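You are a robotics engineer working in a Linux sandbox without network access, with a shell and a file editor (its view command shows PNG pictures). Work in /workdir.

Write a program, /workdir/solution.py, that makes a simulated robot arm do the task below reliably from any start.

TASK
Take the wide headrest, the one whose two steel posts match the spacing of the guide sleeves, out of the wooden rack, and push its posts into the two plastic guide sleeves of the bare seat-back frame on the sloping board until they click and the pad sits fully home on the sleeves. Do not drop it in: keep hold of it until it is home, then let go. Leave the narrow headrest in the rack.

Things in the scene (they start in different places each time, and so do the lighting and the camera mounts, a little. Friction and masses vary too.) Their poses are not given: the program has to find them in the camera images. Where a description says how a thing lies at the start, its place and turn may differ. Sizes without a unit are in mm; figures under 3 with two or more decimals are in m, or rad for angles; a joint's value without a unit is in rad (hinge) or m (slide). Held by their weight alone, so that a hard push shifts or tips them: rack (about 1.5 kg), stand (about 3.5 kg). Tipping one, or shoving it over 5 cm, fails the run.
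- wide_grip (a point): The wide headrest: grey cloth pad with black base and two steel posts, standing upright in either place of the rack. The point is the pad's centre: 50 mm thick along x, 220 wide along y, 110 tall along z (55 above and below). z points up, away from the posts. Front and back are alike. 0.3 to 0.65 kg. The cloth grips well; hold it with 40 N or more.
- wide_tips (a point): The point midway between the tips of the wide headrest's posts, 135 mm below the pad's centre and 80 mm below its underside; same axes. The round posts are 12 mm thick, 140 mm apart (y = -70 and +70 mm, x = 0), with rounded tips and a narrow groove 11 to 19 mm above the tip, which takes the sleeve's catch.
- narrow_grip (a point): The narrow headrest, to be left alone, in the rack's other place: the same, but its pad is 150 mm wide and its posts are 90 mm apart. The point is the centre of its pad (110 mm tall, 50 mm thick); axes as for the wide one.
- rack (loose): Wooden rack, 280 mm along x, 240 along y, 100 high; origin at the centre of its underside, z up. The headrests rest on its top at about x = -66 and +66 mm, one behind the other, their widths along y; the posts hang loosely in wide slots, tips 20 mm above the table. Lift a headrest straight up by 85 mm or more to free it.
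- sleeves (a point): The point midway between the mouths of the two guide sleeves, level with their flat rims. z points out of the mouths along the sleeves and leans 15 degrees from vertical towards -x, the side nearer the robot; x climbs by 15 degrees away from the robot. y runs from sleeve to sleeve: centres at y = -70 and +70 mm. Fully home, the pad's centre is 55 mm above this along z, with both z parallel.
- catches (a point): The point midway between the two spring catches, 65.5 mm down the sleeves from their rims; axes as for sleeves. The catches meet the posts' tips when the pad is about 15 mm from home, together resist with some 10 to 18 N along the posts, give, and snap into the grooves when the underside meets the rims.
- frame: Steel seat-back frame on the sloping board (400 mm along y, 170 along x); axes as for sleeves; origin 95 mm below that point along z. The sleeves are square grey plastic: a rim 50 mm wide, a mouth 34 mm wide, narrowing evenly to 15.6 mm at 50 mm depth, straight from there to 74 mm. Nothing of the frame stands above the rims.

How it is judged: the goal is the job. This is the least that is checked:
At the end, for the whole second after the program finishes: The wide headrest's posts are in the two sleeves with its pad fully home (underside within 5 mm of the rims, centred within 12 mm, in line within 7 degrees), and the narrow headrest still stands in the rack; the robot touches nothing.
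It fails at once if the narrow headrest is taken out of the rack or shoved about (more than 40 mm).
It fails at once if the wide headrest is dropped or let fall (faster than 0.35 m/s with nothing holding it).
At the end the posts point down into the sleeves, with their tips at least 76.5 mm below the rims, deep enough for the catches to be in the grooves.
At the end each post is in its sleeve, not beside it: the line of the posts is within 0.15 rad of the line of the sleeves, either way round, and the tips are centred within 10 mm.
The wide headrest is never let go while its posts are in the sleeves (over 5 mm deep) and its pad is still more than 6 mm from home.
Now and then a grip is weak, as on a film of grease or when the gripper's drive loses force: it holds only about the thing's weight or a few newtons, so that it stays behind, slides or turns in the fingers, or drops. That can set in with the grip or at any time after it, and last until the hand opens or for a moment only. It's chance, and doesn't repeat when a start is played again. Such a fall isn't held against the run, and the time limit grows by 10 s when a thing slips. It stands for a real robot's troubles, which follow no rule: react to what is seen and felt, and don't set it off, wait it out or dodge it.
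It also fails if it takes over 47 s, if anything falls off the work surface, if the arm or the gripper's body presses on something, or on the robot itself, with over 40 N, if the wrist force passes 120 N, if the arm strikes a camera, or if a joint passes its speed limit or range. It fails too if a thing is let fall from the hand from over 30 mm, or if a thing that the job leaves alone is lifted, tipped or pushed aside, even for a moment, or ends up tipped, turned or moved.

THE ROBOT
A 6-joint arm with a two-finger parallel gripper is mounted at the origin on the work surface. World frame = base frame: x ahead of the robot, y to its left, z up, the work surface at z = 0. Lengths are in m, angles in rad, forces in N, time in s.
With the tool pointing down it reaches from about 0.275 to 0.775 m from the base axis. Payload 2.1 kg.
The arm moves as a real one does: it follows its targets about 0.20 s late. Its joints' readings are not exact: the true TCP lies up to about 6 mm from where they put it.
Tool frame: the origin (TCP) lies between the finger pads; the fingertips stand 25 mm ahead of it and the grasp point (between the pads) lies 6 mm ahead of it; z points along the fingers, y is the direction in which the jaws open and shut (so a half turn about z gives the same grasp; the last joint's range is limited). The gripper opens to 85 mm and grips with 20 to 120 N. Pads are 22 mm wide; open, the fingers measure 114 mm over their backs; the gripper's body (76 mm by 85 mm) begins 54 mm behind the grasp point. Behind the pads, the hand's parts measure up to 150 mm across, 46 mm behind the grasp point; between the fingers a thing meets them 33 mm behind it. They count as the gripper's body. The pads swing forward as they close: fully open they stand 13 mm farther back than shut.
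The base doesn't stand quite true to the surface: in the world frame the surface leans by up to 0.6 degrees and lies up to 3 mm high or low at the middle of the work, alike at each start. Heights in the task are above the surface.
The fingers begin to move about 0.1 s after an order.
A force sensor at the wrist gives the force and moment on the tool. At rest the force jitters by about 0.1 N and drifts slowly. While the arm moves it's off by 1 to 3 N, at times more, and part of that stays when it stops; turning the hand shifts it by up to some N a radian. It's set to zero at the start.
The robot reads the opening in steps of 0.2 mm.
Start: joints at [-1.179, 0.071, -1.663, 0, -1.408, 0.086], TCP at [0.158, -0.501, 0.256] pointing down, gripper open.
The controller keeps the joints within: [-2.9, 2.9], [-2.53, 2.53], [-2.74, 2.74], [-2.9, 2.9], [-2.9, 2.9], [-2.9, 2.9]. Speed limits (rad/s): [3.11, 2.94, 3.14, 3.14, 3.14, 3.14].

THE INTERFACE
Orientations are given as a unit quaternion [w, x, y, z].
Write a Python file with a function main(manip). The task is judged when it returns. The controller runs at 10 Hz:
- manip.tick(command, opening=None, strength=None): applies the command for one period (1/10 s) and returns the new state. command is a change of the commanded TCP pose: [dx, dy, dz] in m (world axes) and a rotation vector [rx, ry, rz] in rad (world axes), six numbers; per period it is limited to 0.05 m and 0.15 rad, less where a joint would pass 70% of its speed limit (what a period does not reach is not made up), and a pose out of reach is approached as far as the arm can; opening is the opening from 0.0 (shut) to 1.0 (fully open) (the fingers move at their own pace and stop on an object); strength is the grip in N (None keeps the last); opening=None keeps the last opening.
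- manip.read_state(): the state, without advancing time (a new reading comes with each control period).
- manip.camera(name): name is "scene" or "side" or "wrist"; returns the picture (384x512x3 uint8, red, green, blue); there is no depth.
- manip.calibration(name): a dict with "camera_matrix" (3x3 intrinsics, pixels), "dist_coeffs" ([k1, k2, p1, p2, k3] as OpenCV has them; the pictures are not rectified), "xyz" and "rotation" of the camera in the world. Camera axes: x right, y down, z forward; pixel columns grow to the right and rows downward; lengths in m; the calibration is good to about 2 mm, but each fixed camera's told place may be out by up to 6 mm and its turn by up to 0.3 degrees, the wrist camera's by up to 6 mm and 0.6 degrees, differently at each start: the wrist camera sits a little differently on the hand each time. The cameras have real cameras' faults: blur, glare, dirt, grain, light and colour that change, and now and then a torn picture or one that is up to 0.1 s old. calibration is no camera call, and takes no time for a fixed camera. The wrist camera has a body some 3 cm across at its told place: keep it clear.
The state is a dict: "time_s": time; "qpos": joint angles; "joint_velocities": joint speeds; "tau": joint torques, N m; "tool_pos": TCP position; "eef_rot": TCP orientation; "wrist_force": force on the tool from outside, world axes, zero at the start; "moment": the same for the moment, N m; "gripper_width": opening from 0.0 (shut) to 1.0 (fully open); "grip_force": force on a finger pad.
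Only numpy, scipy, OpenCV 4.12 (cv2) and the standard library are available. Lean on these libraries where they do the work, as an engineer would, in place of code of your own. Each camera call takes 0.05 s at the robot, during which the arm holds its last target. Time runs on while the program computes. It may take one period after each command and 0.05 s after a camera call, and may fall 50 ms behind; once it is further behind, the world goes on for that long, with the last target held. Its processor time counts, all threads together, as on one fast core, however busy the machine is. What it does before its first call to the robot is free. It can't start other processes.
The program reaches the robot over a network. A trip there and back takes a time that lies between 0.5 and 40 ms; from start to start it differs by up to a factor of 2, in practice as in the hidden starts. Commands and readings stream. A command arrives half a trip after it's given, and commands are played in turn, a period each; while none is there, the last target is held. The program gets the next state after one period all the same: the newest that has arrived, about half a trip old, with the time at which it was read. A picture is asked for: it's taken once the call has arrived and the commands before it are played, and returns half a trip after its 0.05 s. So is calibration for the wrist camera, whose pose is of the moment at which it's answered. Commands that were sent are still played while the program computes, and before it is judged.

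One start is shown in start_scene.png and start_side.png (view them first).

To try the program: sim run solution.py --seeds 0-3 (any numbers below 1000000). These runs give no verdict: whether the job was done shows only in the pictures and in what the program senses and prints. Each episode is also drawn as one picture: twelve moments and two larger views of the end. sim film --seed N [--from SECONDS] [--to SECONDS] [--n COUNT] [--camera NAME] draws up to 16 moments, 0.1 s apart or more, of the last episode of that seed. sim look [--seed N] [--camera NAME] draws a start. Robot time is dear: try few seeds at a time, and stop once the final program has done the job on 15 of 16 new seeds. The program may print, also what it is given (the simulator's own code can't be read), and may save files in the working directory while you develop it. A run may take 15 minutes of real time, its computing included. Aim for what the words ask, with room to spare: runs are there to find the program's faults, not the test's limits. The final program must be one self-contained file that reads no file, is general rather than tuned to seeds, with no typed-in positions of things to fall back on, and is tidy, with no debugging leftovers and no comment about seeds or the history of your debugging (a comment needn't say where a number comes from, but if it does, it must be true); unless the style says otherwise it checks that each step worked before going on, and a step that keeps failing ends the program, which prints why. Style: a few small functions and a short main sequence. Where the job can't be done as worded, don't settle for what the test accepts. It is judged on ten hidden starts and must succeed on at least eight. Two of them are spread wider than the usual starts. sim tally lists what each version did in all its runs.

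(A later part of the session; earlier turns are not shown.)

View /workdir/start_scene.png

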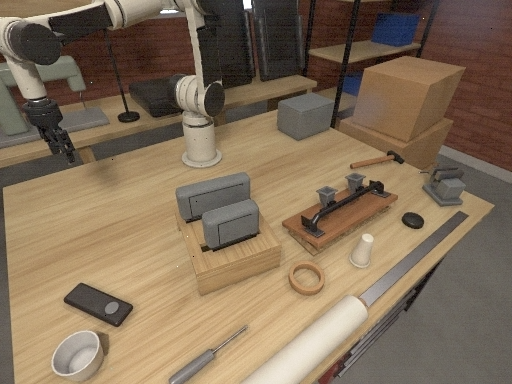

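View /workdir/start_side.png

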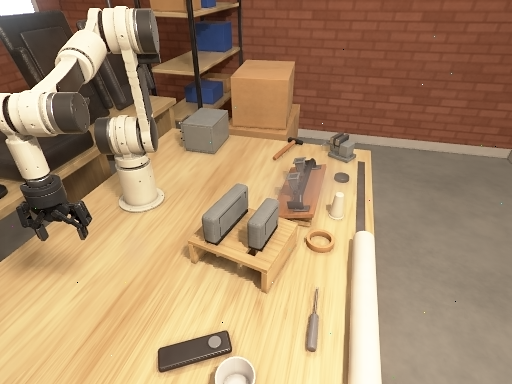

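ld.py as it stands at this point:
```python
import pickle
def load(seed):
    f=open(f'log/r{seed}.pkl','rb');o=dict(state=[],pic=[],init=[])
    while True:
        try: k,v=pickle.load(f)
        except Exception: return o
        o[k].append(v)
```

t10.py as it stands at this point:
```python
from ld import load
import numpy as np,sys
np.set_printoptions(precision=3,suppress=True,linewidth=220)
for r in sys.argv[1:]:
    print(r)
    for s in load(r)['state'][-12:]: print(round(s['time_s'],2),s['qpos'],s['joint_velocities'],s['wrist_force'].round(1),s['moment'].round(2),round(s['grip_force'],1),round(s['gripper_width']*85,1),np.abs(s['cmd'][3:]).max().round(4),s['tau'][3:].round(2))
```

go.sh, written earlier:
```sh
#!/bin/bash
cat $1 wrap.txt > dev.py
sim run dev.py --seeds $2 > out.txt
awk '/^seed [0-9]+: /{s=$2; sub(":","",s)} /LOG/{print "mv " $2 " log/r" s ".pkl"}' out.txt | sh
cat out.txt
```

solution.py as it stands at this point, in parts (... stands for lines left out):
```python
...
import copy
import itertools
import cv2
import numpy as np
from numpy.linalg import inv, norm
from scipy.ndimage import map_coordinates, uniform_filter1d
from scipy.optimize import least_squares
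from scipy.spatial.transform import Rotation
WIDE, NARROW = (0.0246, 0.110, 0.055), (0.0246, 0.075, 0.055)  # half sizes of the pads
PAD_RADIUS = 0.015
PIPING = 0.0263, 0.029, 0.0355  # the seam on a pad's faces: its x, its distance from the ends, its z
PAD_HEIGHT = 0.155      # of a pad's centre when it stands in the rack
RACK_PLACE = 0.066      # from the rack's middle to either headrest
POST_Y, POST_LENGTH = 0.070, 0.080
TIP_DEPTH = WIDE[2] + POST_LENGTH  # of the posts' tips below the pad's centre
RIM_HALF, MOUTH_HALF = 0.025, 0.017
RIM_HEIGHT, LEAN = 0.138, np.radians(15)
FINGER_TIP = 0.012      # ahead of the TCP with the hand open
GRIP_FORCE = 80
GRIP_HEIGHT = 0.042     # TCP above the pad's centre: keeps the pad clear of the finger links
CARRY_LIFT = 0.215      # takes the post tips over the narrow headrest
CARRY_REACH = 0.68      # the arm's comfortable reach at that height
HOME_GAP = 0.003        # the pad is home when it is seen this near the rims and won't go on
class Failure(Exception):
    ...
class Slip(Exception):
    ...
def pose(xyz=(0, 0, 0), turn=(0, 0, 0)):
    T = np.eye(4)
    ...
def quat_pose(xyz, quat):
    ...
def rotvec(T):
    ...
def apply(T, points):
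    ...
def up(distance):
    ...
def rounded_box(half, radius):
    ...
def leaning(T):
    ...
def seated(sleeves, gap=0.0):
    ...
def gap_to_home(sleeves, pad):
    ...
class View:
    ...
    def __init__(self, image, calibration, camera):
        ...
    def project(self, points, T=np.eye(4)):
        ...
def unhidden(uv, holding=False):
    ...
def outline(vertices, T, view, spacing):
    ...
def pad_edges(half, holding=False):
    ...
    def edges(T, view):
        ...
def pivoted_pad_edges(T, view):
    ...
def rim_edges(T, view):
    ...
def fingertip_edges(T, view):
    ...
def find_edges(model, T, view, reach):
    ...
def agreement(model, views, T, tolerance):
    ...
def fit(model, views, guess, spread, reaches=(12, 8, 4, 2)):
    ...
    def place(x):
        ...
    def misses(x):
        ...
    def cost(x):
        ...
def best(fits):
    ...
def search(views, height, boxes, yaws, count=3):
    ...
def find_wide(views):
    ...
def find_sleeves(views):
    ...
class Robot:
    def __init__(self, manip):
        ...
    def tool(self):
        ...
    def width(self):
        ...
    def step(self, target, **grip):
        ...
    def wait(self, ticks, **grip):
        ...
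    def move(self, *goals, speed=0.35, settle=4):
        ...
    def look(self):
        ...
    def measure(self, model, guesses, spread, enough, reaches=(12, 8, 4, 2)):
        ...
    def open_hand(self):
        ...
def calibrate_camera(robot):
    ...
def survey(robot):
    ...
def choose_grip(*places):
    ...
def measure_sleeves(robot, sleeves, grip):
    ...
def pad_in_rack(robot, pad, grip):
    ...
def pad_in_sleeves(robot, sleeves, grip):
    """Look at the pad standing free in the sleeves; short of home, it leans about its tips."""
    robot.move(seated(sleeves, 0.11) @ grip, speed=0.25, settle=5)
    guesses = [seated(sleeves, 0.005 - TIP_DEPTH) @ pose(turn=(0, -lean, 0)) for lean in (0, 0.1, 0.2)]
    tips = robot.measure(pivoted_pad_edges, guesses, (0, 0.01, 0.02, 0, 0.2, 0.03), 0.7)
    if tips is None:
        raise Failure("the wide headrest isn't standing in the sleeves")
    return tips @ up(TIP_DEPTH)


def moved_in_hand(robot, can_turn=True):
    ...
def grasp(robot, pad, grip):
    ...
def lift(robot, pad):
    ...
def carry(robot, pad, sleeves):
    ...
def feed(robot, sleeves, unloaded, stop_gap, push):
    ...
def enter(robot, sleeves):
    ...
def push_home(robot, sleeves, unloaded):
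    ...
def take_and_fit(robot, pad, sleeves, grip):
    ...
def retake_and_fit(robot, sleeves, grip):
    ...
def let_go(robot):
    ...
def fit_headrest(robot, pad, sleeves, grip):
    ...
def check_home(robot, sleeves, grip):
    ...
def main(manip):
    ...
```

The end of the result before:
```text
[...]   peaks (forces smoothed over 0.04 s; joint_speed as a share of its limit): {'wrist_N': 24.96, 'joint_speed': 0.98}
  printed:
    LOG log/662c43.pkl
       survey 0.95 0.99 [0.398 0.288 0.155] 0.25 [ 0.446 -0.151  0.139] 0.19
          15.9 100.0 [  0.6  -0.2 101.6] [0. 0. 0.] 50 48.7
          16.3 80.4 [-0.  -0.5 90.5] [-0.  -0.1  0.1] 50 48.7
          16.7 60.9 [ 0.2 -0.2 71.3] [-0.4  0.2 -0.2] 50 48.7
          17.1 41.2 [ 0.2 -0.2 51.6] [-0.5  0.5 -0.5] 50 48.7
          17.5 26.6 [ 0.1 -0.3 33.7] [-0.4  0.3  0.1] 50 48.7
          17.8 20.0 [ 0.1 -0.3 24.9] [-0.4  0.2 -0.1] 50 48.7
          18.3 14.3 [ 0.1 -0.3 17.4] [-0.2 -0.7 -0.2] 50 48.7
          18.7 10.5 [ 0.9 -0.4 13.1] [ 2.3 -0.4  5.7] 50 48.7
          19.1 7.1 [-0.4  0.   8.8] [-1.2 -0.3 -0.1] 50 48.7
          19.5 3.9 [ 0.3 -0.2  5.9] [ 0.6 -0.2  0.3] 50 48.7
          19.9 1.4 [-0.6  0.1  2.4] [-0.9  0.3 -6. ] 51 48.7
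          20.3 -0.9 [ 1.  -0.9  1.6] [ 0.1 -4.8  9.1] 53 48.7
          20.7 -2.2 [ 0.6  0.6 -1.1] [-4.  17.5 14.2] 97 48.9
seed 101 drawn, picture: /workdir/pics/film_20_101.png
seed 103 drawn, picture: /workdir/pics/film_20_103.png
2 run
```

```bash
cd /workdir; cat > t10.py <<'E'
from ld import load
import numpy as np,sys
np.set_printoptions(precision=3,suppress=True,linewidth=220)
for a in sys.argv[1:]:
    r,t0,t1=a.split(':');print(r)
    for s in load(r)['state']:
      if float(t0)<s['time_s']<float(t1): print('%.2f'%s['time_s'],(s['joint_velocities']*1000).round().astype(int),s['wrist_force'].round(1),s['moment'].round(2),round(s['grip_force'],1),round(s['gripper_width']*85,1),s['tau'][3:].round(2),s['kw'])
E
python3 t10.py 101:19:23 103:18.2:21 7:20.7:25 15:20.3:24.3
```

```text
101
19.07 [  3  14 -10   0  25  -2] [ 0.1  0.2 -5.7] [-0.01  0.49 -0.01] 50.6 48.7 [0.04 1.48 0.11] {}
19.17 [  3  16 -10  -1  32   0] [-0.4 -0.7 -5. ] [-0.13  0.47 -0.05] 50.6 48.7 [0.07 1.43 0.13] {}
19.27 [ 3 15 -8  1 26  0] [-0.8 -1.1 -2.8] [-0.34  0.36 -0.13] 50.8 48.7 [0.19 1.1  0.1 ] {}
19.37 [ 4  9 -4  1 18 -2] [-2.9  0.2  3.8] [-0.19  0.54  0.  ] 51.5 48.7 [0.31 1.44 0.08] {}
19.47 [  5  14 -15   1  27   1] [-2.6 -0.4  3.7] [-0.17  0.47  0.12] 51.4 48.7 [0.41 1.39 0.11] {}
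19.57 [  2  15 -13   7  20   1] [-0.5 -0.1  1. ] [-0.13  0.13  0.03] 51.1 48.7 [0.35 0.91 0.02] {}
19.67 [ 2 12 -8  2 16  0] [-0.2  0.5 -0.5] [-0.13 -0.09 -0.05] 51.0 48.7 [0.11 0.67 0.07] {}
19.77 [ 2 11 -8  1 15  0] [ 0.9 -0.1 -1.8] [-0.17 -0.2  -0.09] 50.9 48.7 [-0.08  0.54  0.06] {}
19.87 [ 2 11 -7  0 15  1] [ 1.6 -0.1 -3.1] [-0.13 -0.27 -0.1 ] 50.8 48.7 [-0.16  0.48  0.03] {}
19.97 [ 3 11 -8 -2 15  1] [ 1.4 -0.1 -3.6] [-0.14 -0.22 -0.11] 50.7 48.7 [-0.23  0.51  0.04] {}
20.07 [ 2 11 -6  1 14  0] [ 1.2 -0.6 -4. ] [-0.13 -0.11 -0.11] 50.8 48.7 [-0.29  0.64  0.  ] {}
20.17 [ 3 10 -6  0 16  1] [ 0.7 -0.2 -3.1] [-0.15  0.01 -0.11] 50.8 48.7 [-0.27  0.79 -0.  ] {}
20.27 [ 3 10 -5  0 17  0] [-0.1 -0.4 -3.3] [-0.15  0.08 -0.12] 50.8 48.7 [-0.28  0.84 -0.06] {}
20.37 [ 2  9 -6 -1 17  1] [ 0.2 -0.2 -3. ] [-0.14  0.1  -0.11] 50.8 48.7 [-0.27  0.86 -0.07] {}
20.47 [ 2 10 -6 -2 17  0] [ 0.6  0.6 -4.3] [-0.13  0.08 -0.11] 50.7 48.7 [-0.25  0.92 -0.09] {}
20.57 [ 2 11 -7  1 17  0] [ 1.3  0.6 -6.1] [-0.13  0.02 -0.09] 50.6 48.7 [-0.19  0.88 -0.09] {}
20.67 [  3  11 -10   4  14  -1] [ 1.7  1.1 -8.3] [-0.06  0.04 -0.07] 50.9 48.7 [-0.39  0.93 -0.15] {}
20.77 [ 1 10 -5  3 12  6] [  2.5   0.2 -10.6] [-0.09  0.16 -0.09] 51.3 48.7 [-0.53  1.07 -0.12] {}
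20.87 [  0   3   0   0   9 -84] [-0.2 -1.7 -5.5] [-0.37  0.58 -0.12] 51.9 48.7 [-0.6   1.22 -0.07] {}
20.97 [  0   5   0  -6  11 -12] [-1.4 -2.5 -3.1] [-0.36  0.83 -0.04] 52.1 48.7 [-0.32  1.58  0.03] {}
21.07 [  1   6   1  -7  10 154] [-3.4 -3.2  0.5] [-0.37  1.02  0.01] 52.5 48.7 [0.08 1.73 0.09] {}
21.17 [-1  4  0  0 12 66] [-5.9 -3.4  5.9] [-0.35  1.32 -0.02] 53.0 48.7 [0.55 2.04 0.09] {}
21.27 [  -2    0    0    2    6 -206] [-6.9 -2.1 12.4] [-0.17  1.37 -0.04] 53.5 48.7 [0.61 2.2  0.05] {}
21.37 [  2   1   0  -2   2 233] [-8.6 -1.1 17. ] [0.03 1.55 0.04] 53.9 48.7 [ 0.63  2.6  -0.01] {}
21.47 [  -2    0    1    0    2 -255] [-9.5 -0.7 18.7] [ 0.15  1.69 -0.04] 54.0 48.7 [ 0.61  2.85 -0.03] {}
21.57 [  3   1  -1   0   1 255] [-10.   -0.4  19.4] [0.21 1.74 0.06] 54.1 48.7 [ 0.69  2.95 -0.02] {}
21.73 [    5    28   -12  -232   187 -1541] [ 7.6  0.2 -5. ] [-0.88 -1.65 -0.14] 89.3 48.7 [-0.32  0.8  -0.19] {}
21.82 [  15   11   -7   -5   -9 -444] [-0.5 -2.6 -1.6] [-0.2   0.21  0.11] 57.2 48.7 [-0.8   1.42  0.16] {}
21.93 [   1   -1   -5 -103  126  -85] [-0.3 -2.6 -1.3] [-0.83 -0.11 -0.  ] 58.0 48.7 [-0.64  0.75  0.24] {}
22.02 [   -3    -9   -36    95   -20 -2272] [-16.9  13.4  10.2] [1.72 3.44 0.64] 92.7 48.7 [-1.02  2.3  -0.33] {}
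103
18.30 [  4  18 -14   0  30   0] [-0.  -0.7 -3.5] [-0.08  0.35  0.01] 50.1 48.7 [0.09 1.25 0.07] {}
18.40 [  3  16 -10  -1  34   0] [ 0.1 -1.4 -2.2] [-0.41  0.26 -0.08] 50.1 48.7 [0.16 0.96 0.1 ] {}
18.50 [ 4 12 -6  0 20 -5] [-1.5 -1.1  3.4] [-0.34  0.29 -0.09] 50.6 48.7 [0.34 1.06 0.1 ] {}
18.60 [ 5 11 -9 12 32 -1] [-0.2 -0.4  4.9] [-0.14 -0.21  0.1 ] 50.6 48.7 [-0.    0.2   0.07] {}
18.70 [   3   15  -16   11   23 -149] [ 0.8 -0.2  2.9] [-0.02 -0.51 -0.02] 50.4 48.7 [-0.02  0.16  0.01] {}
18.80 [   1   13  -15    2    7 -245] [ 0.6 -0.4  0.8] [-0.15 -0.16 -0.09] 50.2 48.7 [-0.15  0.56 -0.01] {}
18.90 [   0   13  -13   -3   11 -123] [-0.8 -0.8 -1.1] [-0.33  0.45 -0.12] 50.1 48.7 [-0.2   1.3  -0.01] {}
19.00 [  4  11  -9  -6  18 122] [-1.7 -0.3 -3.1] [-0.35  0.68 -0.09] 50.1 48.7 [-0.18  1.61 -0.02] {}
19.10 [  4  10  -4   1  24 196] [-1.  -0.5 -3.6] [-0.28  0.59 -0.04] 50.0 48.7 [-0.21  1.45 -0.02] {}
19.20 [  3   9  -5   5  27 -32] [-0.   0.2 -3.1] [-0.18  0.34 -0.01] 50.1 48.7 [-0.21  1.21  0.02] {}
19.30 [   2   10   -7    2   24 -214] [ 0.9  0.3 -2.8] [-0.06  0.02 -0.06] 50.1 48.7 [-0.23  0.78 -0.01] {}
19.40 [   1   11   -7   -5   17 -115] [ 1.3  0.1 -2.8] [-0.03 -0.07 -0.08] 50.1 48.7 [-0.17  0.69 -0.03] {}
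19.50 [  4  11  -9  -5  13 126] [ 0.6 -0.  -2.7] [-0.07 -0.02 -0.05] 50.1 48.7 [-0.17  0.82 -0.06] {}
19.60 [  3  12  -9   1  15 252] [ 0.2 -0.3 -3.2] [-0.12  0.16  0.01] 50.2 48.7 [-0.11  1.01 -0.01] {}
19.70 [  3  11  -9   5  15 130] [ 0.7  0.6 -5.6] [-0.12  0.35  0.01] 50.4 48.7 [-0.05  1.28 -0.01] {}
19.80 [  3  11 -11   9  12  54] [ 0.6  1.1 -9.1] [-0.11  0.63  0.05] 51.1 48.7 [-0.11  1.7   0.01] {}
19.90 [  2  10  -3   2  20 295] [ 0.6  0.5 -9.2] [-0.13  0.71  0.07] 51.4 48.7 [-0.11  1.77  0.02] {}
20.00 [  3   4   1  -1  30 261] [ 0.5 -0.6 -6.6] [-0.18  0.54 -0.03] 51.7 48.7 [-0.09  1.46  0.  ] {}
20.10 [  -2    3   -1    4   18 -417] [ 1.1 -1.6 -3.7] [-0.22  0.41 -0.11] 51.9 48.7 [-0.04  1.11  0.05] {}
20.20 [  2   5   2  -7  -1 323] [-0.4 -3.1  0.8] [-0.4   0.42  0.05] 52.3 48.7 [0.06 1.02 0.03] {}
20.30 [  -3    5    0   10   38 -303] [-1.3 -5.1  5.6] [-0.43  0.35 -0.25] 53.2 48.7 [ 0.22  0.7  -0.05] {}
20.40 [   8   13  -15  170 -136 -392] [ 3.5  0.1 -1.6] [ 0.41  1.15 -0.22] 73.4 48.7 [0.29 0.34 0.02] {}
20.50 [ 18  19   1  -6 -34  89] [10.7  7.  -5.1] [ 1.25 -0.86  0.37] 63.9 48.7 [-1.53  1.16  0.31] {}
20.60 [  47   -7   47   30 -288  421] [-8.8 15.8 29.9] [3.27 1.17 1.03] 78.2 48.7 [-1.7   2.33 -0.23] {}
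20.70 [  62   -7  -14 -426  318  294] [-10.6  15.9   9.5] [ 3.35  1.53 -0.22] 97.3 48.9 [-0.55  1.46 -0.62] {}
7
20.80 [ 3 14 -9  0 23  0] [ 0.3  0.2 -4.1] [0.06 0.43 0.01] 83.1 48.1 [0.02 1.45 0.11] {}
20.90 [ 3 11 -5  0 18  1] [-0.9  1.1 -1.7] [0.2  0.45 0.03] 83.3 48.1 [-0.11  1.56  0.13] {}
21.00 [ 3  8 -4  0 18  0] [-2.5  1.9  2.9] [0.36 0.59 0.08] 83.8 48.1 [-0.05  1.89  0.15] {}
21.10 [ 2 10 -7 -1 28  0] [-2.4  1.2  4.2] [0.28 0.32 0.05] 83.9 48.1 [-0.07  1.52  0.11] {}
21.20 [ 3 13 -7  3 23 -1] [-0.4  0.3  4.4] [ 0.13 -0.18  0.06] 83.8 48.1 [-0.06  0.82  0.06] {}
21.30 [  3  13 -10   2  18   1] [1.1 0.3 2.7] [ 0.06 -0.55  0.06] 83.7 48.1 [-0.31  0.33  0.06] {}
21.40 [ 2 12 -9  1 13 -1] [1.9 0.2 2.1] [ 0.02 -0.77  0.03] 83.6 48.1 [-0.47  0.08  0.14] {}
21.50 [ 1 12 -9  2  9  1] [ 1.7 -0.1  0.5] [-0.03 -0.62  0.04] 83.5 48.1 [-0.55  0.14  0.13] {}
21.60 [ 1 11 -9  0  7  3] [ 1.3 -0.1 -2.4] [-0.   -0.28  0.01] 83.3 48.1 [-0.68  0.56  0.15] {}
21.70 [ 0 10 -5  2  7 -1] [ 0.3 -0.5 -2.7] [ 0.02  0.17 -0.01] 83.3 48.1 [-0.71  1.12  0.12] {}
21.80 [ 1  8 -3  0 11  1] [-0.6 -0.2 -3.3] [ 0.04  0.52 -0.01] 83.3 48.1 [-0.79  1.54  0.11] {}
21.90 [ 2  6 -3  1 13  1] [-1.1 -0.3 -3.3] [ 0.1   0.77 -0.  ] 83.3 48.1 [-0.84  1.83  0.11] {}
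22.00 [ 0  6 -2 -1 12  0] [-1.6  0.3 -3.2] [0.16 0.9  0.  ] 83.4 48.1 [-0.84  2.01  0.09] {}
22.10 [ 1  5 -2 -2 13 -4] [-1.7  0.2 -3.3] [ 0.18  0.94 -0.01] 83.3 48.1 [-0.86  2.06  0.09] {}
22.20 [ 2  6 -4  1 15  0] [-1.3  0.4 -3.7] [0.2  0.78 0.02] 83.3 48.1 [-0.91  1.9   0.06] {}
22.30 [ 1  7 -3 -1 13 -3] [-1.1  0.2 -3.2] [ 0.18  0.66 -0.01] 83.3 48.1 [-0.92  1.86  0.06] {}
22.40 [ 0  6 -3 -1 14  0] [-0.5  0.3 -2.7] [0.2  0.5  0.05] 83.4 48.1 [-0.94  1.58  0.06] {}
22.50 [ 1  7 -5  2 15  1] [ 0.3 -0.  -3.1] [0.17 0.24 0.03] 83.3 48.1 [-0.93  1.36  0.07] {}
22.60 [ 1  6 -2 -1 11 -1] [ 0.4  0.3 -2.3] [0.19 0.05 0.06] 83.4 48.1 [-0.95  1.08  0.08] {}
22.70 [ 2  7 -3  0 11  0] [ 1.6  0.8 -2.9] [ 0.15 -0.15  0.06] 83.4 48.1 [-0.94  0.86  0.08] {}
22.80 [ 2  9 -7  3 13 -1] [ 2.3  0.6 -3.5] [ 0.17 -0.29  0.07] 83.3 48.1 [-0.9   0.68  0.09] {}
22.90 [ 1 10 -8  0  9  2] [ 2.8  0.3 -5.5] [ 0.06 -0.34  0.04] 83.2 48.1 [-0.89  0.62  0.07] {}
23.00 [ 1 11 -9  0  5  0] [ 3.  -0.2 -9.7] [ 0.11 -0.2   0.05] 83.9 48.1 [-0.84  0.72  0.1 ] {}
23.10 [-1  7 -2  3  4 -3] [ 1.  -0.1 -8.8] [ 0.11  0.33 -0.01] 84.3 48.1 [-0.86  1.42  0.09] {}
23.20 [ 1  4 -1 -1 10  0] [ 0.4  0.5 -8.1] [0.22 0.66 0.05] 84.3 48.1 [-0.82  1.83  0.08] {}
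23.30 [ 1  3  0  0 10 -1] [-1.4 -0.4 -5.8] [0.18 0.91 0.07] 84.6 48.1 [-0.8   2.04  0.11] {}
23.40 [ 2  2  0 -2  3  1] [-4.3  1.1  0.6] [0.43 1.28 0.1 ] 85.3 48.1 [-0.68  2.69  0.1 ] {}
23.50 [ 1  2  0 -2  3  1] [-7.2  2.9  7. ] [0.73 1.72 0.12] 86.0 48.1 [-0.56  3.43  0.1 ] {}
23.60 [ 2  2  0 -2  3  0] [-9.4  4.6 12.3] [1.01 2.02 0.16] 86.5 48.1 [-0.46  4.06  0.1 ] {}
23.70 [ 1  1  0 -1  2  0] [-11.4   6.2  16.6] [1.27 2.34 0.21] 86.9 48.1 [-0.36  4.66  0.09] {}
23.80 [ 1  1 -2 -1  4  0] [-12.8   7.2  20.2] [1.46 2.59 0.22] 87.3 48.1 [-0.24  5.07  0.01] {}
23.90 [ 1  0  0 -3  3  1] [-15.    8.8  26.4] [1.71 2.83 0.26] 87.9 48.1 [-0.11  5.56  0.03] {}
24.00 [ 0  0  0 -1  1  0] [-16.3   9.6  29.6] [1.83 2.95 0.26] 88.1 48.1 [-0.    5.82 -0.02] {}
24.10 [-1  0  1 -1 -1  0] [-17.    9.8  30.7] [1.88 3.02 0.28] 88.2 48.1 [0.02 6.   0.01] {}
24.20 [ 0  0  0 -1  1 -1] [-17.1   9.9  31.3] [1.91 3.04 0.27] 88.3 48.1 [0.02 6.05 0.02] {}
24.30 [0 0 0 1 0 1] [-17.4  10.   31.5] [1.92 3.05 0.29] 88.3 48.1 [-0.01  6.02  0.03] {}
24.46 [ 0  0  0  1  1 -1] [-17.3  10.1  31.5] [1.92 3.04 0.29] 88.3 48.1 [0.01 6.06 0.01] {'opening': 1.0}
24.56 [  1  13 -19   0   0   0] [-0.7  0.1 -0.1] [ 0.03  0.19 -0.  ] 0.0 59.9 [ 0.05  0.48 -0.01] {}
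24.66 [ 0  4 -1  3 -6  0] [-0.3 -0.3  0.4] [0.01 0.18 0.  ] 0.0 74.0 [ 0.1   0.05 -0.01] {}
24.76 [ 1  1 -2  1 -6 -1] [-0.3 -0.1  0.5] [0.02 0.17 0.  ] 0.0 84.7 [ 0.08  0.14 -0.05] {}
24.86 [ 0  1 -2  1 -3 -1] [-0.1 -0.1  0.5] [0.01 0.17 0.  ] 0.0 85.0 [ 0.08  0.05 -0.09] {}
24.96 [-1  1 -1  1 -1  0] [ 0.2 -0.2  0.4] [0.01 0.17 0.  ] 0.0 85.0 [ 0.08  0.1  -0.13] {}
15
20.32 [-2 14 -7 -1 20  3] [ 0.4  3.9 -4.2] [1.3  0.21 0.32] 83.4 47.8 [-3.55  0.12  0.12] {}
20.43 [-1 12 -3  1 20  3] [-0.3  4.4 -2.4] [1.41 0.3  0.33] 83.6 47.8 [-3.57  0.11  0.12] {}
20.52 [ 0  9  0  0 17  5] [-1.8  6.1  1.9] [1.64 0.55 0.32] 84.0 47.8 [-3.74  0.2   0.02] {}
20.62 [ 2  9 -1  1 17  4] [-2.2  6.5  3.5] [1.66 0.61 0.3 ] 84.1 47.8 [-3.84  0.19  0.01] {}
20.73 [ 0 12 -3 -1 20  1] [-1.3  6.   2. ] [1.64 0.31 0.38] 83.9 47.8 [-3.69 -0.1   0.08] {}
20.82 [-1 11  0 -3  9  4] [-0.8  5.1  1.9] [1.4  0.23 0.34] 83.9 47.8 [-3.4  -0.01  0.07] {}
20.93 [ 0 11 -1 -4 11  4] [-1.3  4.5  1.7] [1.3  0.22 0.35] 83.9 47.8 [-3.23  0.05  0.09] {}
21.02 [ 0 12 -4 -2 12  2] [-0.9  4.3  1. ] [1.15 0.11 0.32] 83.9 47.8 [-3.08  0.04  0.12] {}
21.12 [-2 14 -4  1  9  3] [-0.6  3.  -0.6] [1.06 0.05 0.3 ] 83.7 47.8 [-2.92 -0.01  0.12] {}
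21.23 [ 1 12 -5  0  7  4] [-0.1  3.5 -1.6] [1.14 0.18 0.26] 83.6 47.8 [-2.89  0.11  0.11] {}
21.32 [-1  9 -5  3  9  3] [-0.5  2.9 -2.2] [1.19 0.39 0.25] 83.5 47.8 [-2.91  0.35  0.1 ] {}
21.43 [ 0 10 -5  0 10  3] [-0.9  3.4 -3.3] [1.21 0.63 0.23] 83.5 47.8 [-2.91  0.67  0.06] {}
21.52 [ 0  8 -3  0 11  0] [-1.7  3.5 -3.5] [1.24 0.84 0.21] 83.5 47.8 [-2.92  0.91  0.08] {}
21.62 [ 0  9 -1  0 11  3] [-1.9  2.9 -3.6] [1.21 0.95 0.24] 83.5 47.8 [-3.04  1.09  0.1 ] {}
21.73 [-1  7 -2  1 13  3] [-2.2  2.9 -4. ] [1.19 1.06 0.2 ] 83.5 47.8 [-3.09  1.15  0.09] {}
21.82 [-1  8 -3  1 13  0] [-2.4  3.  -4.4] [1.18 1.07 0.19] 83.5 47.8 [-3.28  1.28  0.07] {}
21.93 [-1  7 -2 -1 11  1] [-2.5  3.1 -4.5] [1.13 1.1  0.14] 83.4 47.8 [-3.42  1.31  0.06] {}
22.02 [-1  6 -3  0 12  0] [-2.3  2.8 -5. ] [1.13 1.06 0.18] 83.5 47.8 [-3.58  1.31  0.08] {}
22.12 [-1  6 -3  0 12  1] [-2.1  2.5 -5.1] [1.1  1.04 0.16] 83.4 47.8 [-3.8   1.23  0.06] {}
22.23 [-1  8 -5  0 14  3] [-1.5  2.9 -6.3] [1.2  0.92 0.2 ] 83.3 47.8 [-4.02  0.95  0.08] {}
22.32 [-1  9 -3 -2 11  1] [-0.5  3.6 -6.4] [1.33 0.82 0.23] 83.2 47.8 [-4.05  0.83  0.07] {}
22.43 [ 0  7 -3 -2 11  1] [-0.1  3.6 -6.7] [1.41 0.76 0.26] 83.3 47.8 [-4.16  0.64  0.08] {}
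22.52 [-2  8 -2 -3 12  2] [ 0.3  3.8 -7.2] [1.48 0.63 0.3 ] 83.3 47.8 [-4.17  0.45  0.08] {}
22.62 [-2  9 -3 -4  9  1] [ 0.3  2.9 -7.8] [1.38 0.53 0.3 ] 83.5 47.8 [-4.03  0.38  0.11] {}
22.73 [-3  5  0 -4  1  0] [-1.9  1.  -5. ] [1.05 0.83 0.25] 83.8 47.8 [-3.49  1.15  0.15] {}
22.82 [-1  3  1 -2  3  1] [-4.8 -0.4  1. ] [0.79 1.28 0.21] 84.5 47.8 [-3.12  1.96  0.23] {}
22.93 [-1  3  1 -5  3 -2] [-7.6 -2.   6.1] [0.53 1.66 0.21] 84.9 47.8 [-2.73  2.69  0.31] {}
23.02 [-2  2  1 -3  3  0] [-9.3 -2.3  8.5] [0.38 1.9  0.25] 85.2 47.8 [-2.52  3.16  0.31] {}
23.12 [-1  0 -2 -3  3 -1] [-10.4  -3.1  10.5] [0.29 2.08 0.27] 85.4 47.8 [-2.33  3.43  0.34] {}
23.23 [-1 -1 -3 -4  4  0] [-11.1  -3.5  12.5] [0.23 2.17 0.26] 85.6 47.8 [-2.22  3.66  0.37] {}
23.32 [-1 -1 -4 -2  3 -1] [-12.3  -3.7  15.3] [0.19 2.24 0.24] 85.8 47.8 [-2.05  3.78  0.39] {}
23.43 [-1 -1 -4 -2  2  1] [-13.3  -3.7  18.6] [0.19 2.32 0.22] 86.2 47.8 [-1.92  3.86  0.42] {}
23.52 [ 1 -5 -7  0  7 -1] [-13.  -3.  19.] [0.28 2.28 0.23] 86.2 47.8 [-1.89  3.71  0.35] {}
23.69 [ 0 -4 -5  0  4  1] [-11.4  -2.   17.8] [0.49 2.05 0.29] 86.1 47.8 [-1.88  3.14  0.3 ] {}
23.79 [ 0 -2 -1  0  1 -1] [-10.7  -1.3  16.6] [0.61 1.94 0.34] 85.9 47.8 [-1.88  2.93  0.3 ] {}
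23.89 [ 0 -1  1  0  1 -1] [-9.8 -0.7 15. ] [0.74 1.83 0.36] 85.7 47.8 [-1.92  2.64  0.32] {}
23.99 [ 0 -1 -2  1  2  1] [-9.4 -0.2 13.6] [0.81 1.8  0.35] 85.6 47.8 [-1.87  2.38  0.26] {}
24.09 [ 0 -2  0  0 -1  0] [-8.9  0.4 11.9] [0.96 1.8  0.37] 85.5 47.8 [-1.81  2.09  0.32] {}
24.19 [-1 -1  0  2  0  0] [-8.4  0.8 10.5] [1.05 1.8  0.36] 85.4 47.8 [-1.85  1.73  0.27] {'opening': 1.0}
24.29 [-1 -1 -9  1  1  0] [-0.8  0.   0.5] [0.06 0.16 0.01] 0.0 58.4 [-1.42  0.76  0.04] {'opening': 1.0}
```

```bash
cd /workdir; cat > rig.txt <<'E'

GRIP_HEIGHT=0.049;GRIP_FORCE=45
def check_home(robot,sleeves,grip):
    pad=pad_in_sleeves(robot,sleeves,grip); print('gap',gap_to_home(sleeves,pad))
    for h,F in ((0.049,80),(0.046,40),(0.043,25),(0.046,80),(0.043,40),(0.038,25),(0.038,40)):
        robot.move(pad@up(h-GRIP_HEIGHT)@grip,speed=.2,settle=3)
        f0=robot.state['wrist_force'];robot.wait(5,opening=0,strength=F);o=[]
        for i in range(12):
            f=sleeves[:3,2]@(robot.state['wrist_force']-f0);w=robot.state['joint_velocities'][5];o.append('%.0f/%.0f'%(f,w*1000))
            if abs(w)>.06: break
            robot.step(pose(-sleeves[:3,2]*np.clip((22-f)*3e-5,-.001,.001))@robot.target)
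        print('TRIAL',h,F,round(robot.width*1000,1),' '.join(o))
        robot.open_hand()
E
cat solution.py rig.txt > x.py; ./go.sh x.py 103 | grep -v -E 'gain'; python3 t10.py 103:18:21.5
```

```text
seed 103: ran (25.44 s, 0.35 s of it while the program computed)
  peaks (forces smoothed over 0.04 s; joint_speed as a share of its limit): {'wrist_N': 27.58, 'joint_speed': 0.34}
  printed:
    LOG log/b6c867.pkl
       measure 0.0 0.97 [-4.2  3.4 -1.6] [-0.  0.  0.]
       survey 0.95 0.99 [0.398 0.288 0.155] 0.25 [ 0.446 -0.151  0.139] 0.19
       measure 6.7 1.0 [-1.3  0.2 -6.3] [ 0.    0.   -0.17]
       measure 8.8 1.0 [ 1.  -0.5 -0.1] [ 0.    0.   -0.14]
       measure 11.4 1.0 [-0.1 -0.2  1.2] [0.  0.  0.2]
       measure 12.3 1.0 [-0.1 -0.3 -0.7] [-0.5  -0.    0.05]
       measure 15.7 0.92 [-0.2  0.4  0.4] [ 0.2  -0.    0.09]
          15.7 100.0 [  0.6  -0.2 101.6] [0. 0. 0.] 47 48.6
          16.2 80.0 [ 0.  -0.5 90.5] [-1.2  0.5 -0.1] 47 48.6
          16.6 60.3 [ 0.2 -0.1 70.7] [-0.6  0.4 -0.5] 47 48.6
          17.0 40.3 [ 0.2 -0.2 51. ] [-2.1  1.1 -0. ] 47 48.6
          17.4 26.1 [ 0.1 -0.2 33.1] [-1.2  0.6 -0.4] 47 48.6
       measure 17.7 0.9 [-0.2  0.1  0.3] [-0.    0.    0.15]
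          17.7 19.7 [ 0.1 -0.3 24.4] [-0.5  0.4 -0.4] 47 48.6
          18.2 14.0 [ 0.1 -0.4 17.2] [-0.8 -0.3  0.9] 47 48.6
          18.6 10.5 [ 1.1 -0.6 13.3] [1.  0.3 8.5] 48 48.6
          19.0 7.6 [ 0.2 -0.1  9.4] [1.9 0.3 1.8] 47 48.6
          19.4 4.5 [-0.2 -0.   6.2] [-0.8  0.5  1.5] 47 48.6
          19.8 1.9 [-0.2  0.1  3.2] [-0.3  1.2 -4.6] 48 48.6
          20.2 -0.3 [ 0.3 -0.9  1.9] [-3.1 -2.9  9.2] 49 48.6
          20.6 -1.1 [ 0.6 -1.2  1.6] [-4.6  1.5 25.1] 50 48.6
          20.7 -1.1 [ 0.6 -1.2  1.6] [-4.4  2.3 27.5] 50 48.6
       measure 20.7 0.91 [0.1 0.6 1.2] [-0.   -0.    0.24]
       gap 1.6 True False
       measure 23.6 0.65 [ 0.  -0.9 -3. ] [ 0.    0.15 -0.4 ]
       measure 23.6 0.66 [ 0.  -0.9 -3. ] [-0.    5.78 -0.42]
       measure 23.6 0.09 [ 0.  -3.5 -1.1] [ 0.    2.76 -0.02]
       measure 23.8 0.66 [ 0.  -1.  -3.1] [-0.    0.16 -0.41]
       measure 23.8 0.66 [ 0.  -0.9 -3.2] [-0.    5.78 -0.42]
       measure 23.8 0.09 [ 0.  -3.4 -1. ] [ 0.    2.87 -0.02]
       measure 24.0 0.66 [ 0.  -1.  -3.3] [ 0.    0.14 -0.42]
       measure 24.0 0.66 [ 0.  -1.  -3.4] [-0.    5.75 -0.43]
       measure 24.0 0.08 [ 0.  -3.5 -1.1] [ 0.    2.74 -0.01]
    Stopped: the wide headrest isn't standing in the sleeves
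seed 103 drawn, picture: /workdir/pics/film_21_103.png
1 run
103
18.07 [  5  16 -15  -1  30   0] [ 0.4  0.1 -3.1] [-0.07  0.34  0.02] 46.9 48.6 [-0.13  1.32  0.14] {}
18.17 [  5  17 -13  -1  34   2] [-0.4 -0.8 -2.2] [-0.19  0.33 -0.03] 47.0 48.6 [0.08 1.19 0.13] {}
18.27 [ 5 14 -9 -1 23 -6] [-1.2 -0.6  0.2] [-0.24  0.31 -0.05] 47.3 48.6 [0.29 1.09 0.1 ] {}
18.37 [ 5 10 -7  1 27 20] [-2.6  0.3  5.5] [-0.04  0.45 -0.01] 47.8 48.6 [0.56 1.51 0.08] {}
18.47 [  6  12 -12   4  33 -21] [-1.2  0.3  5.3] [-0.03 -0.02 -0.01] 47.6 48.6 [0.28 0.9  0.08] {}
18.57 [ 4 10 -7  0 17 11] [-0.7 -0.2  5.6] [-0.02 -0.15  0.14] 47.7 48.6 [0.17 0.71 0.11] {}
18.67 [  3  11 -12   5  21  -5] [-0.2  0.4  3.6] [-0.03 -0.32  0.09] 47.5 48.6 [-0.01  0.47  0.1 ] {}
18.77 [  2  11 -11   1  16  11] [1.3 0.7 2.3] [ 0.09 -0.59 -0.01] 47.4 48.6 [-0.3   0.18  0.12] {}
18.87 [ 2 10 -8  0 12 20] [1.5 0.4 0.7] [ 0.07 -0.67 -0.  ] 47.3 48.6 [-0.44  0.02  0.11] {}
18.97 [  1  11 -11   0  13  14] [ 1.8  0.3 -0.6] [ 0.01 -0.5  -0.06] 47.2 48.6 [-0.56  0.25  0.06] {}
19.07 [ 2 11 -7 -1 13 -7] [ 0.7  0.  -1.2] [-0.06 -0.21 -0.06] 47.2 48.6 [-0.64  0.55  0.01] {}
19.17 [  3   9  -6  -1  14 -20] [ 0.6  0.  -0.8] [-0.12  0.07 -0.06] 47.2 48.6 [-0.75  0.83  0.06] {}
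19.27 [ 4  9 -8 -1 18 22] [-0.5 -0.3 -0.8] [-0.21  0.31 -0.07] 47.2 48.6 [-0.8   1.11  0.07] {}
19.37 [  3  10  -7   0  16 -10] [-0.7  0.1 -1.6] [-0.17  0.41 -0.04] 47.2 48.6 [-0.87  1.27  0.03] {}
19.47 [ 2  8 -6 -2 19 -8] [-1.2 -0.2 -1.5] [-0.16  0.48 -0.03] 47.2 48.6 [-0.87  1.37  0.04] {}
19.57 [ 4  9 -8  0 15 25] [-0.9  0.1 -2.7] [-0.07  0.39 -0.02] 47.1 48.6 [-0.89  1.35  0.08] {}
19.67 [  4   9  -9   0  15 -20] [ 0.5  1.5 -5.3] [0.06 0.33 0.02] 47.2 48.6 [-0.95  1.35  0.04] {}
19.77 [ 2  9 -8  2 15 -8] [ 1.2  1.1 -7.4] [0.06 0.36 0.02] 47.5 48.6 [-0.97  1.39  0.05] {}
19.87 [ 1  8 -3  0 14 22] [ 0.8 -0.8 -6.2] [-0.16  0.52  0.01] 47.7 48.6 [-0.98  1.4   0.09] {}
19.97 [ 1  5 -1 -4 14 -7] [-0.7 -1.4 -3.1] [-0.27  0.76 -0.  ] 48.0 48.6 [-0.65  1.66  0.11] {}
20.07 [  0   4  -1  -3  14 -18] [-2.4 -2.4  1. ] [-0.39  0.96  0.04] 48.4 48.6 [-0.14  1.79  0.1 ] {}
20.17 [  1   5  -3  -5  15 -25] [-4.3 -4.1  5.2] [-0.58  1.19  0.07] 48.8 48.6 [0.51 1.94 0.12] {}
20.27 [ 0  4  1 -1  3 -3] [-6.  -4.8  9.7] [-0.58  1.44  0.03] 49.3 48.6 [0.9  2.23 0.16] {}
20.37 [ 0  1  0 -1  1 -5] [-8.3 -3.1 14.5] [-0.33  1.73  0.1 ] 49.7 48.6 [0.89 2.79 0.09] {}
20.47 [  0   0   1   0   2 -24] [-9.5 -1.7 17.4] [-0.07  1.91  0.19] 50.0 48.6 [0.94 3.16 0.  ] {}
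20.57 [ 1 -2  0  0  0 19] [-10.5  -0.8  20.2] [0.1  2.   0.23] 50.2 48.6 [0.98 3.41 0.01] {}
20.67 [ -1  -1  -1   0   2 -24] [-11.1  -0.1  22.6] [0.24 2.02 0.26] 50.4 48.6 [1.04 3.53 0.  ] {}
20.83 [ 0  0  1 -1  0 14] [-11.4   0.3  24.8] [0.31 2.01 0.25] 50.6 48.6 [ 1.06  3.53 -0.01] {}
20.93 [ 0  0  0  1  0 -3] [-11.5   0.4  24.7] [0.31 2.01 0.24] 50.6 48.6 [ 1.07  3.37 -0.02] {}
21.03 [  0   1   0   1  -1 -10] [-11.5   0.3  24.8] [0.31 2.   0.23] 50.6 48.6 [ 1.07  3.03 -0.04] {}
21.13 [ 0 -1  0  1  0 16] [-11.   -0.1  21.7] [0.23 2.06 0.21] 50.3 48.6 [ 1.08  2.66 -0.05] {}
21.23 [  0  -2  -2   0   0 -22] [-10.   -0.7  19.6] [0.09 1.96 0.17] 50.1 48.6 [ 1.07  2.29 -0.01] {}
21.33 [ 0 -2 -1 -2  0 22] [-9.1 -2.  17.2] [-0.11  1.84  0.11] 49.9 48.6 [ 1.04  2.05 -0.  ] {'opening': 1.0}
21.43 [ -1   1 -17   0  -1  -1] [ 0.3 -0.5  0.1] [-0.03  0.17 -0.  ] 0.0 59.2 [ 0.09  0.81 -0.06] {'opening': 1.0}
```

View /workdir/pics/film_21_103.png

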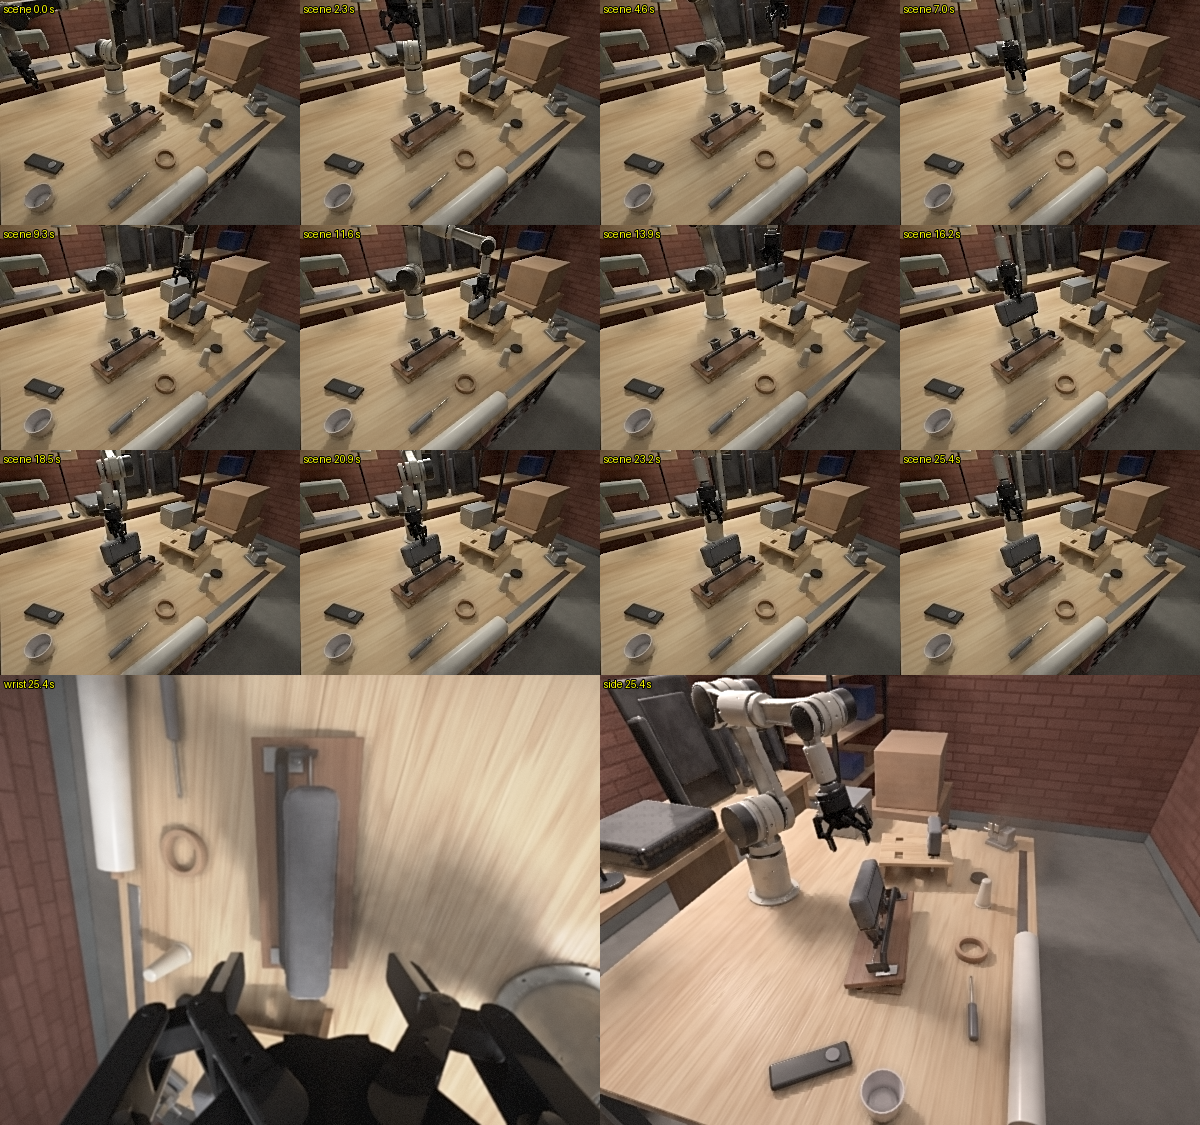

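```bash
cd /workdir; python3 - <<'E'
s=open('solution.py').read()
s=s.replace("    robot.move(seated(sleeves, 0.11) @ grip, speed=0.25, settle=5)\n","    viewpoint = seated(sleeves, 0.11) @ pose((-0.02, 0, 0))  # the pad then hides the frame's tube\n    robot.move(viewpoint @ grip, speed=0.25, settle=5)\n")
s=s.replace("(0, 0.01, 0.02, 0, 0.2, 0.03), 0.7)","(0, 0.01, 0.02, 0, 0.2, 0.03), 0.6)")
open('solution.py','w').write(s)
E
sed -i 's/^    for h,F in .*/    robot.move(pad@up(.04)@grip,speed=.2,settle=0)\n    for h,F in ((0.049,80),(0.052,45),(0.046,40),(0.043,25),(0.046,80),(0.043,40),(0.038,25),(0.038,40)):/' rig.txt; cat solution.py rig.txt > x.py; ./go.sh x.py 101 | grep -v -E 'gain'; python3 t10.py 101:19:22
```

```text
seed 101: ran (47.59 s, 0.43 s of it while the program computed)
  peaks (forces smoothed over 0.04 s; joint_speed as a share of its limit): {'wrist_N': 30.23, 'joint_speed': 0.35}
  printed:
    LOG log/3cca3e.pkl
       measure 0.0 0.91 [-3.8  1.4 -3.8] [-0.  0. -0.]
       survey 0.89 0.98 [0.616 0.345 0.155] 0.24 [ 0.468 -0.222  0.14 ] 0.06
       measure 6.8 0.99 [-2.2  0.3 -8. ] [-0.    0.   -0.27]
       measure 9.4 1.0 [ 5.8 -1.5 -0.5] [0.   0.   1.25]
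       measure 12.0 1.0 [-0.2 -0.1  1.5] [0.   0.   0.36]
       measure 12.8 1.0 [-0.1  0.3  0.6] [ 0.63 -0.    0.04]
       measure 16.8 0.9 [0.  0.2 0.3] [ 0.41 -0.   -0.03]
          16.8 100.0 [  0.8  -0.2 101.9] [0. 0. 0.] 47 48.6
          17.3 80.7 [-0.  -0.5 90.7] [-0.4  0.1  0.3] 47 48.6
          17.7 60.8 [ 0.1 -0.3 71.4] [ 0.5 -0.1 -0. ] 47 48.6
          18.1 41.0 [ 0.2 -0.2 51.6] [-0.3 -0.6 -0.5] 47 48.6
          18.5 26.6 [ 0.1 -0.2 33.6] [-0.8  0.   0. ] 47 48.6
          18.9 18.4 [ 0.2 -0.2 22.6] [-1.1 -0.7  0.2] 47 48.6
       measure 18.9 0.89 [-0.   0.  -0.2] [-0.    0.   -0.01]
          18.9 18.4 [ 0.2 -0.2 22.6] [-1.1 -0.7  0.2] 47 48.6
          19.4 13.2 [ 0.5 -0.5 16.4] [-0.3 -0.6  5.3] 48 48.6
          19.8 10.2 [ 0.3 -0.2 12. ] [ 0.9 -0.2  4.1] 48 48.6
          20.1 6.8 [ 0.1 -0.2  8.7] [ 1.5 -0.7  2. ] 48 48.6
          20.6 3.9 [ 0.  -0.1  5.6] [ 1.3  0.6 -0.2] 48 48.6
          20.9 1.3 [-0.1 -0.2  3.1] [-1.1 -2.6  2.2] 49 48.6
          21.4 -0.1 [ 0.4 -1.   2.4] [-3.8 -0.6 22.6] 51 48.6
          21.6 -0.1 [ 0.5 -1.1  2.4] [-4.5  0.2 24.8] 51 48.6
       measure 21.6 0.92 [-0.   0.1 -0.4] [-0.   -0.   -0.01]
       gap 2.4 True False
       measure 24.5 0.93 [ 0.  -0.8 -3.7] [-0.    0.19 -0.73]
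    gap 0.0013467283735540542
    TRIAL 0.049 80 47.8 18/-86
    TRIAL 0.052 45 48.4 0/-7 0/4 0/-0 4/-10 14/-5 20/4 24/-2 26/6 26/-6 26/-4 26/9 26/-11
    TRIAL 0.046 40 48.9 14/0 14/4 14/1 14/-2 14/-3 14/7 16/-11 19/7 22/-9 23/9 24/5 24/-10
    TRIAL 0.043 25 49.3 11/-0 11/0 12/-1 11/0 12/-3 16/-2 19/-2 22/-2 24/0 24/0 24/1 25/0
    TRIAL 0.046 80 48.0 -2/867
    TRIAL 0.043 40 49.0 14/-4 14/16 14/-5 14/-10 14/12 15/1 16/-15 19/16 22/-9 23/5 24/-1 24/-4
    TRIAL 0.038 25 49.5 11/-0 1/-11 1/-7 1/1 2/-1 2/-3 1/-4 2/1 2/-1 2/-0 2/-0 2/-2
    TRIAL 0.038 40 49.0 -1/-3 -1/-1 -1/-1 3/-4 15/7 22/17 27/43 28/-15 28/-21 28/54 28/-47 28/2
    The wide headrest is home.
seed 101 drawn, picture: /workdir/pics/film_22_101.png
1 run
101
19.05 [  4  14 -10   0  25   1] [-0.1  0.2 -5.6] [-0.02  0.52 -0.  ] 47.4 48.6 [0.07 1.52 0.1 ] {}
19.15 [  4  12 -10   1  26   0] [-0.7 -0.5 -5.4] [-0.03  0.5  -0.01] 47.4 48.6 [0.06 1.51 0.14] {}
19.25 [ 3 14 -9  0 30  2] [-0.5 -0.7 -4.3] [-0.29  0.42 -0.11] 47.5 48.6 [0.12 1.21 0.09] {}
19.35 [ 4 12 -6  0 22 -1] [-1.3 -0.3 -0.4] [-0.22  0.39 -0.07] 47.9 48.6 [0.23 1.17 0.09] {}
19.45 [ 4 11 -7  1 24 -1] [-3.2 -0.3  4.5] [-0.19  0.62  0.1 ] 48.3 48.6 [0.36 1.57 0.1 ] {}
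19.55 [  4  16 -14   0  26   1] [-2.2  0.1  2.9] [-0.17  0.39  0.09] 48.1 48.6 [0.47 1.28 0.1 ] {}
19.65 [  4  14 -12   4  21   1] [-0.8  0.8 -0. ] [-0.15  0.09  0.01] 47.9 48.6 [0.25 0.91 0.09] {}
19.75 [ 2 10 -7  3 16  0] [ 0.1  0.2 -1.3] [-0.14 -0.04 -0.03] 47.8 48.6 [0.03 0.75 0.12] {}
19.85 [ 2 11 -8  1 16 -1] [ 1.2 -0.1 -3. ] [-0.14 -0.14 -0.07] 47.6 48.6 [-0.04  0.64  0.06] {}
19.95 [ 2 10 -7 -1 17  1] [ 1.2 -0.  -3.3] [-0.14 -0.19 -0.1 ] 47.6 48.6 [-0.11  0.57  0.11] {}
20.05 [ 1 10 -6 -1 16  0] [ 1.4  0.1 -3.7] [-0.13 -0.2  -0.11] 47.6 48.6 [-0.15  0.52  0.03] {}
20.15 [ 3 10 -7  0 19  0] [ 1.3 -0.2 -3.1] [-0.15 -0.17 -0.11] 47.6 48.6 [-0.2   0.61  0.08] {}
20.25 [ 3  9 -5  0 15  2] [ 0.6 -0.  -3. ] [-0.13 -0.13 -0.12] 47.6 48.6 [-0.21  0.59  0.03] {}
20.35 [ 2  9 -6 -2 18 -1] [ 0.9  0.  -3.1] [-0.11 -0.14 -0.1 ] 47.7 48.6 [-0.2   0.58  0.04] {}
20.45 [ 2 10 -6  2 16 22] [ 1.2  0.1 -4.4] [-0.11 -0.14 -0.1 ] 47.5 48.6 [-0.17  0.61  0.01] {}
20.55 [ 3  9 -8  6 14 11] [ 1.5  1.1 -5.4] [-0.07 -0.11 -0.08] 47.5 48.6 [-0.28  0.72  0.01] {}
20.65 [  3  12  -9   4  13 -22] [ 2.   1.2 -7.6] [ 0.   -0.09 -0.04] 47.8 48.6 [-0.52  0.8  -0.02] {}
20.75 [ 1 11 -8  0 15 -2] [  2.5   0.7 -10. ] [-0.05  0.08 -0.09] 48.2 48.6 [-0.65  0.97 -0.06] {}
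20.85 [  0   4   0  -1   9 -28] [-0.4 -1.7 -5.5] [-0.36  0.52 -0.16] 48.6 48.6 [-0.74  1.19 -0.07] {}
20.95 [ 0  5  1 -4 12 20] [-1.2 -2.2 -3.6] [-0.36  0.81 -0.09] 48.8 48.6 [-0.45  1.54 -0.08] {}
21.05 [  0   5  -3  -5  13 -19] [-3.3 -3.1  0.1] [-0.42  1.03 -0.04] 49.1 48.6 [ 0.02  1.68 -0.05] {}
21.15 [ -1   5   1  -6   9 -18] [-5.5 -3.5  5. ] [-0.51  1.31 -0.04] 49.6 48.6 [0.56 1.92 0.01] {}
21.25 [ 1  1  2 -1  1 12] [-7.5 -1.6 11.5] [-0.18  1.54  0.01] 50.2 48.6 [ 0.65  2.51 -0.01] {}
21.35 [ 0  1  1  1  2 10] [-9.1 -0.8 15.4] [-0.03  1.75  0.04] 50.6 48.6 [ 0.72  2.85 -0.08] {}
21.45 [  0   0   0   0   0 -21] [-9.6 -0.3 16.8] [0.07 1.88 0.03] 50.7 48.6 [ 0.73  3.09 -0.08] {}
21.55 [ 0  0 -1  1  1  8] [-10.4  -0.   17.3] [0.15 1.96 0.05] 50.7 48.6 [ 0.78  3.26 -0.09] {}
21.71 [ 0  0  0 -1 -1 25] [-10.7   0.5  18.4] [0.22 1.97 0.06] 50.8 48.6 [ 0.8   3.33 -0.1 ] {}
21.81 [  0   0   0   0   0 -18] [-10.6   0.6  18.4] [0.23 1.97 0.04] 50.8 48.6 [ 0.79  3.19 -0.12] {}
21.91 [0 0 0 0 0 9] [-10.7   0.5  18.4] [0.22 1.96 0.05] 50.8 48.6 [ 0.8   2.91 -0.07] {}
```

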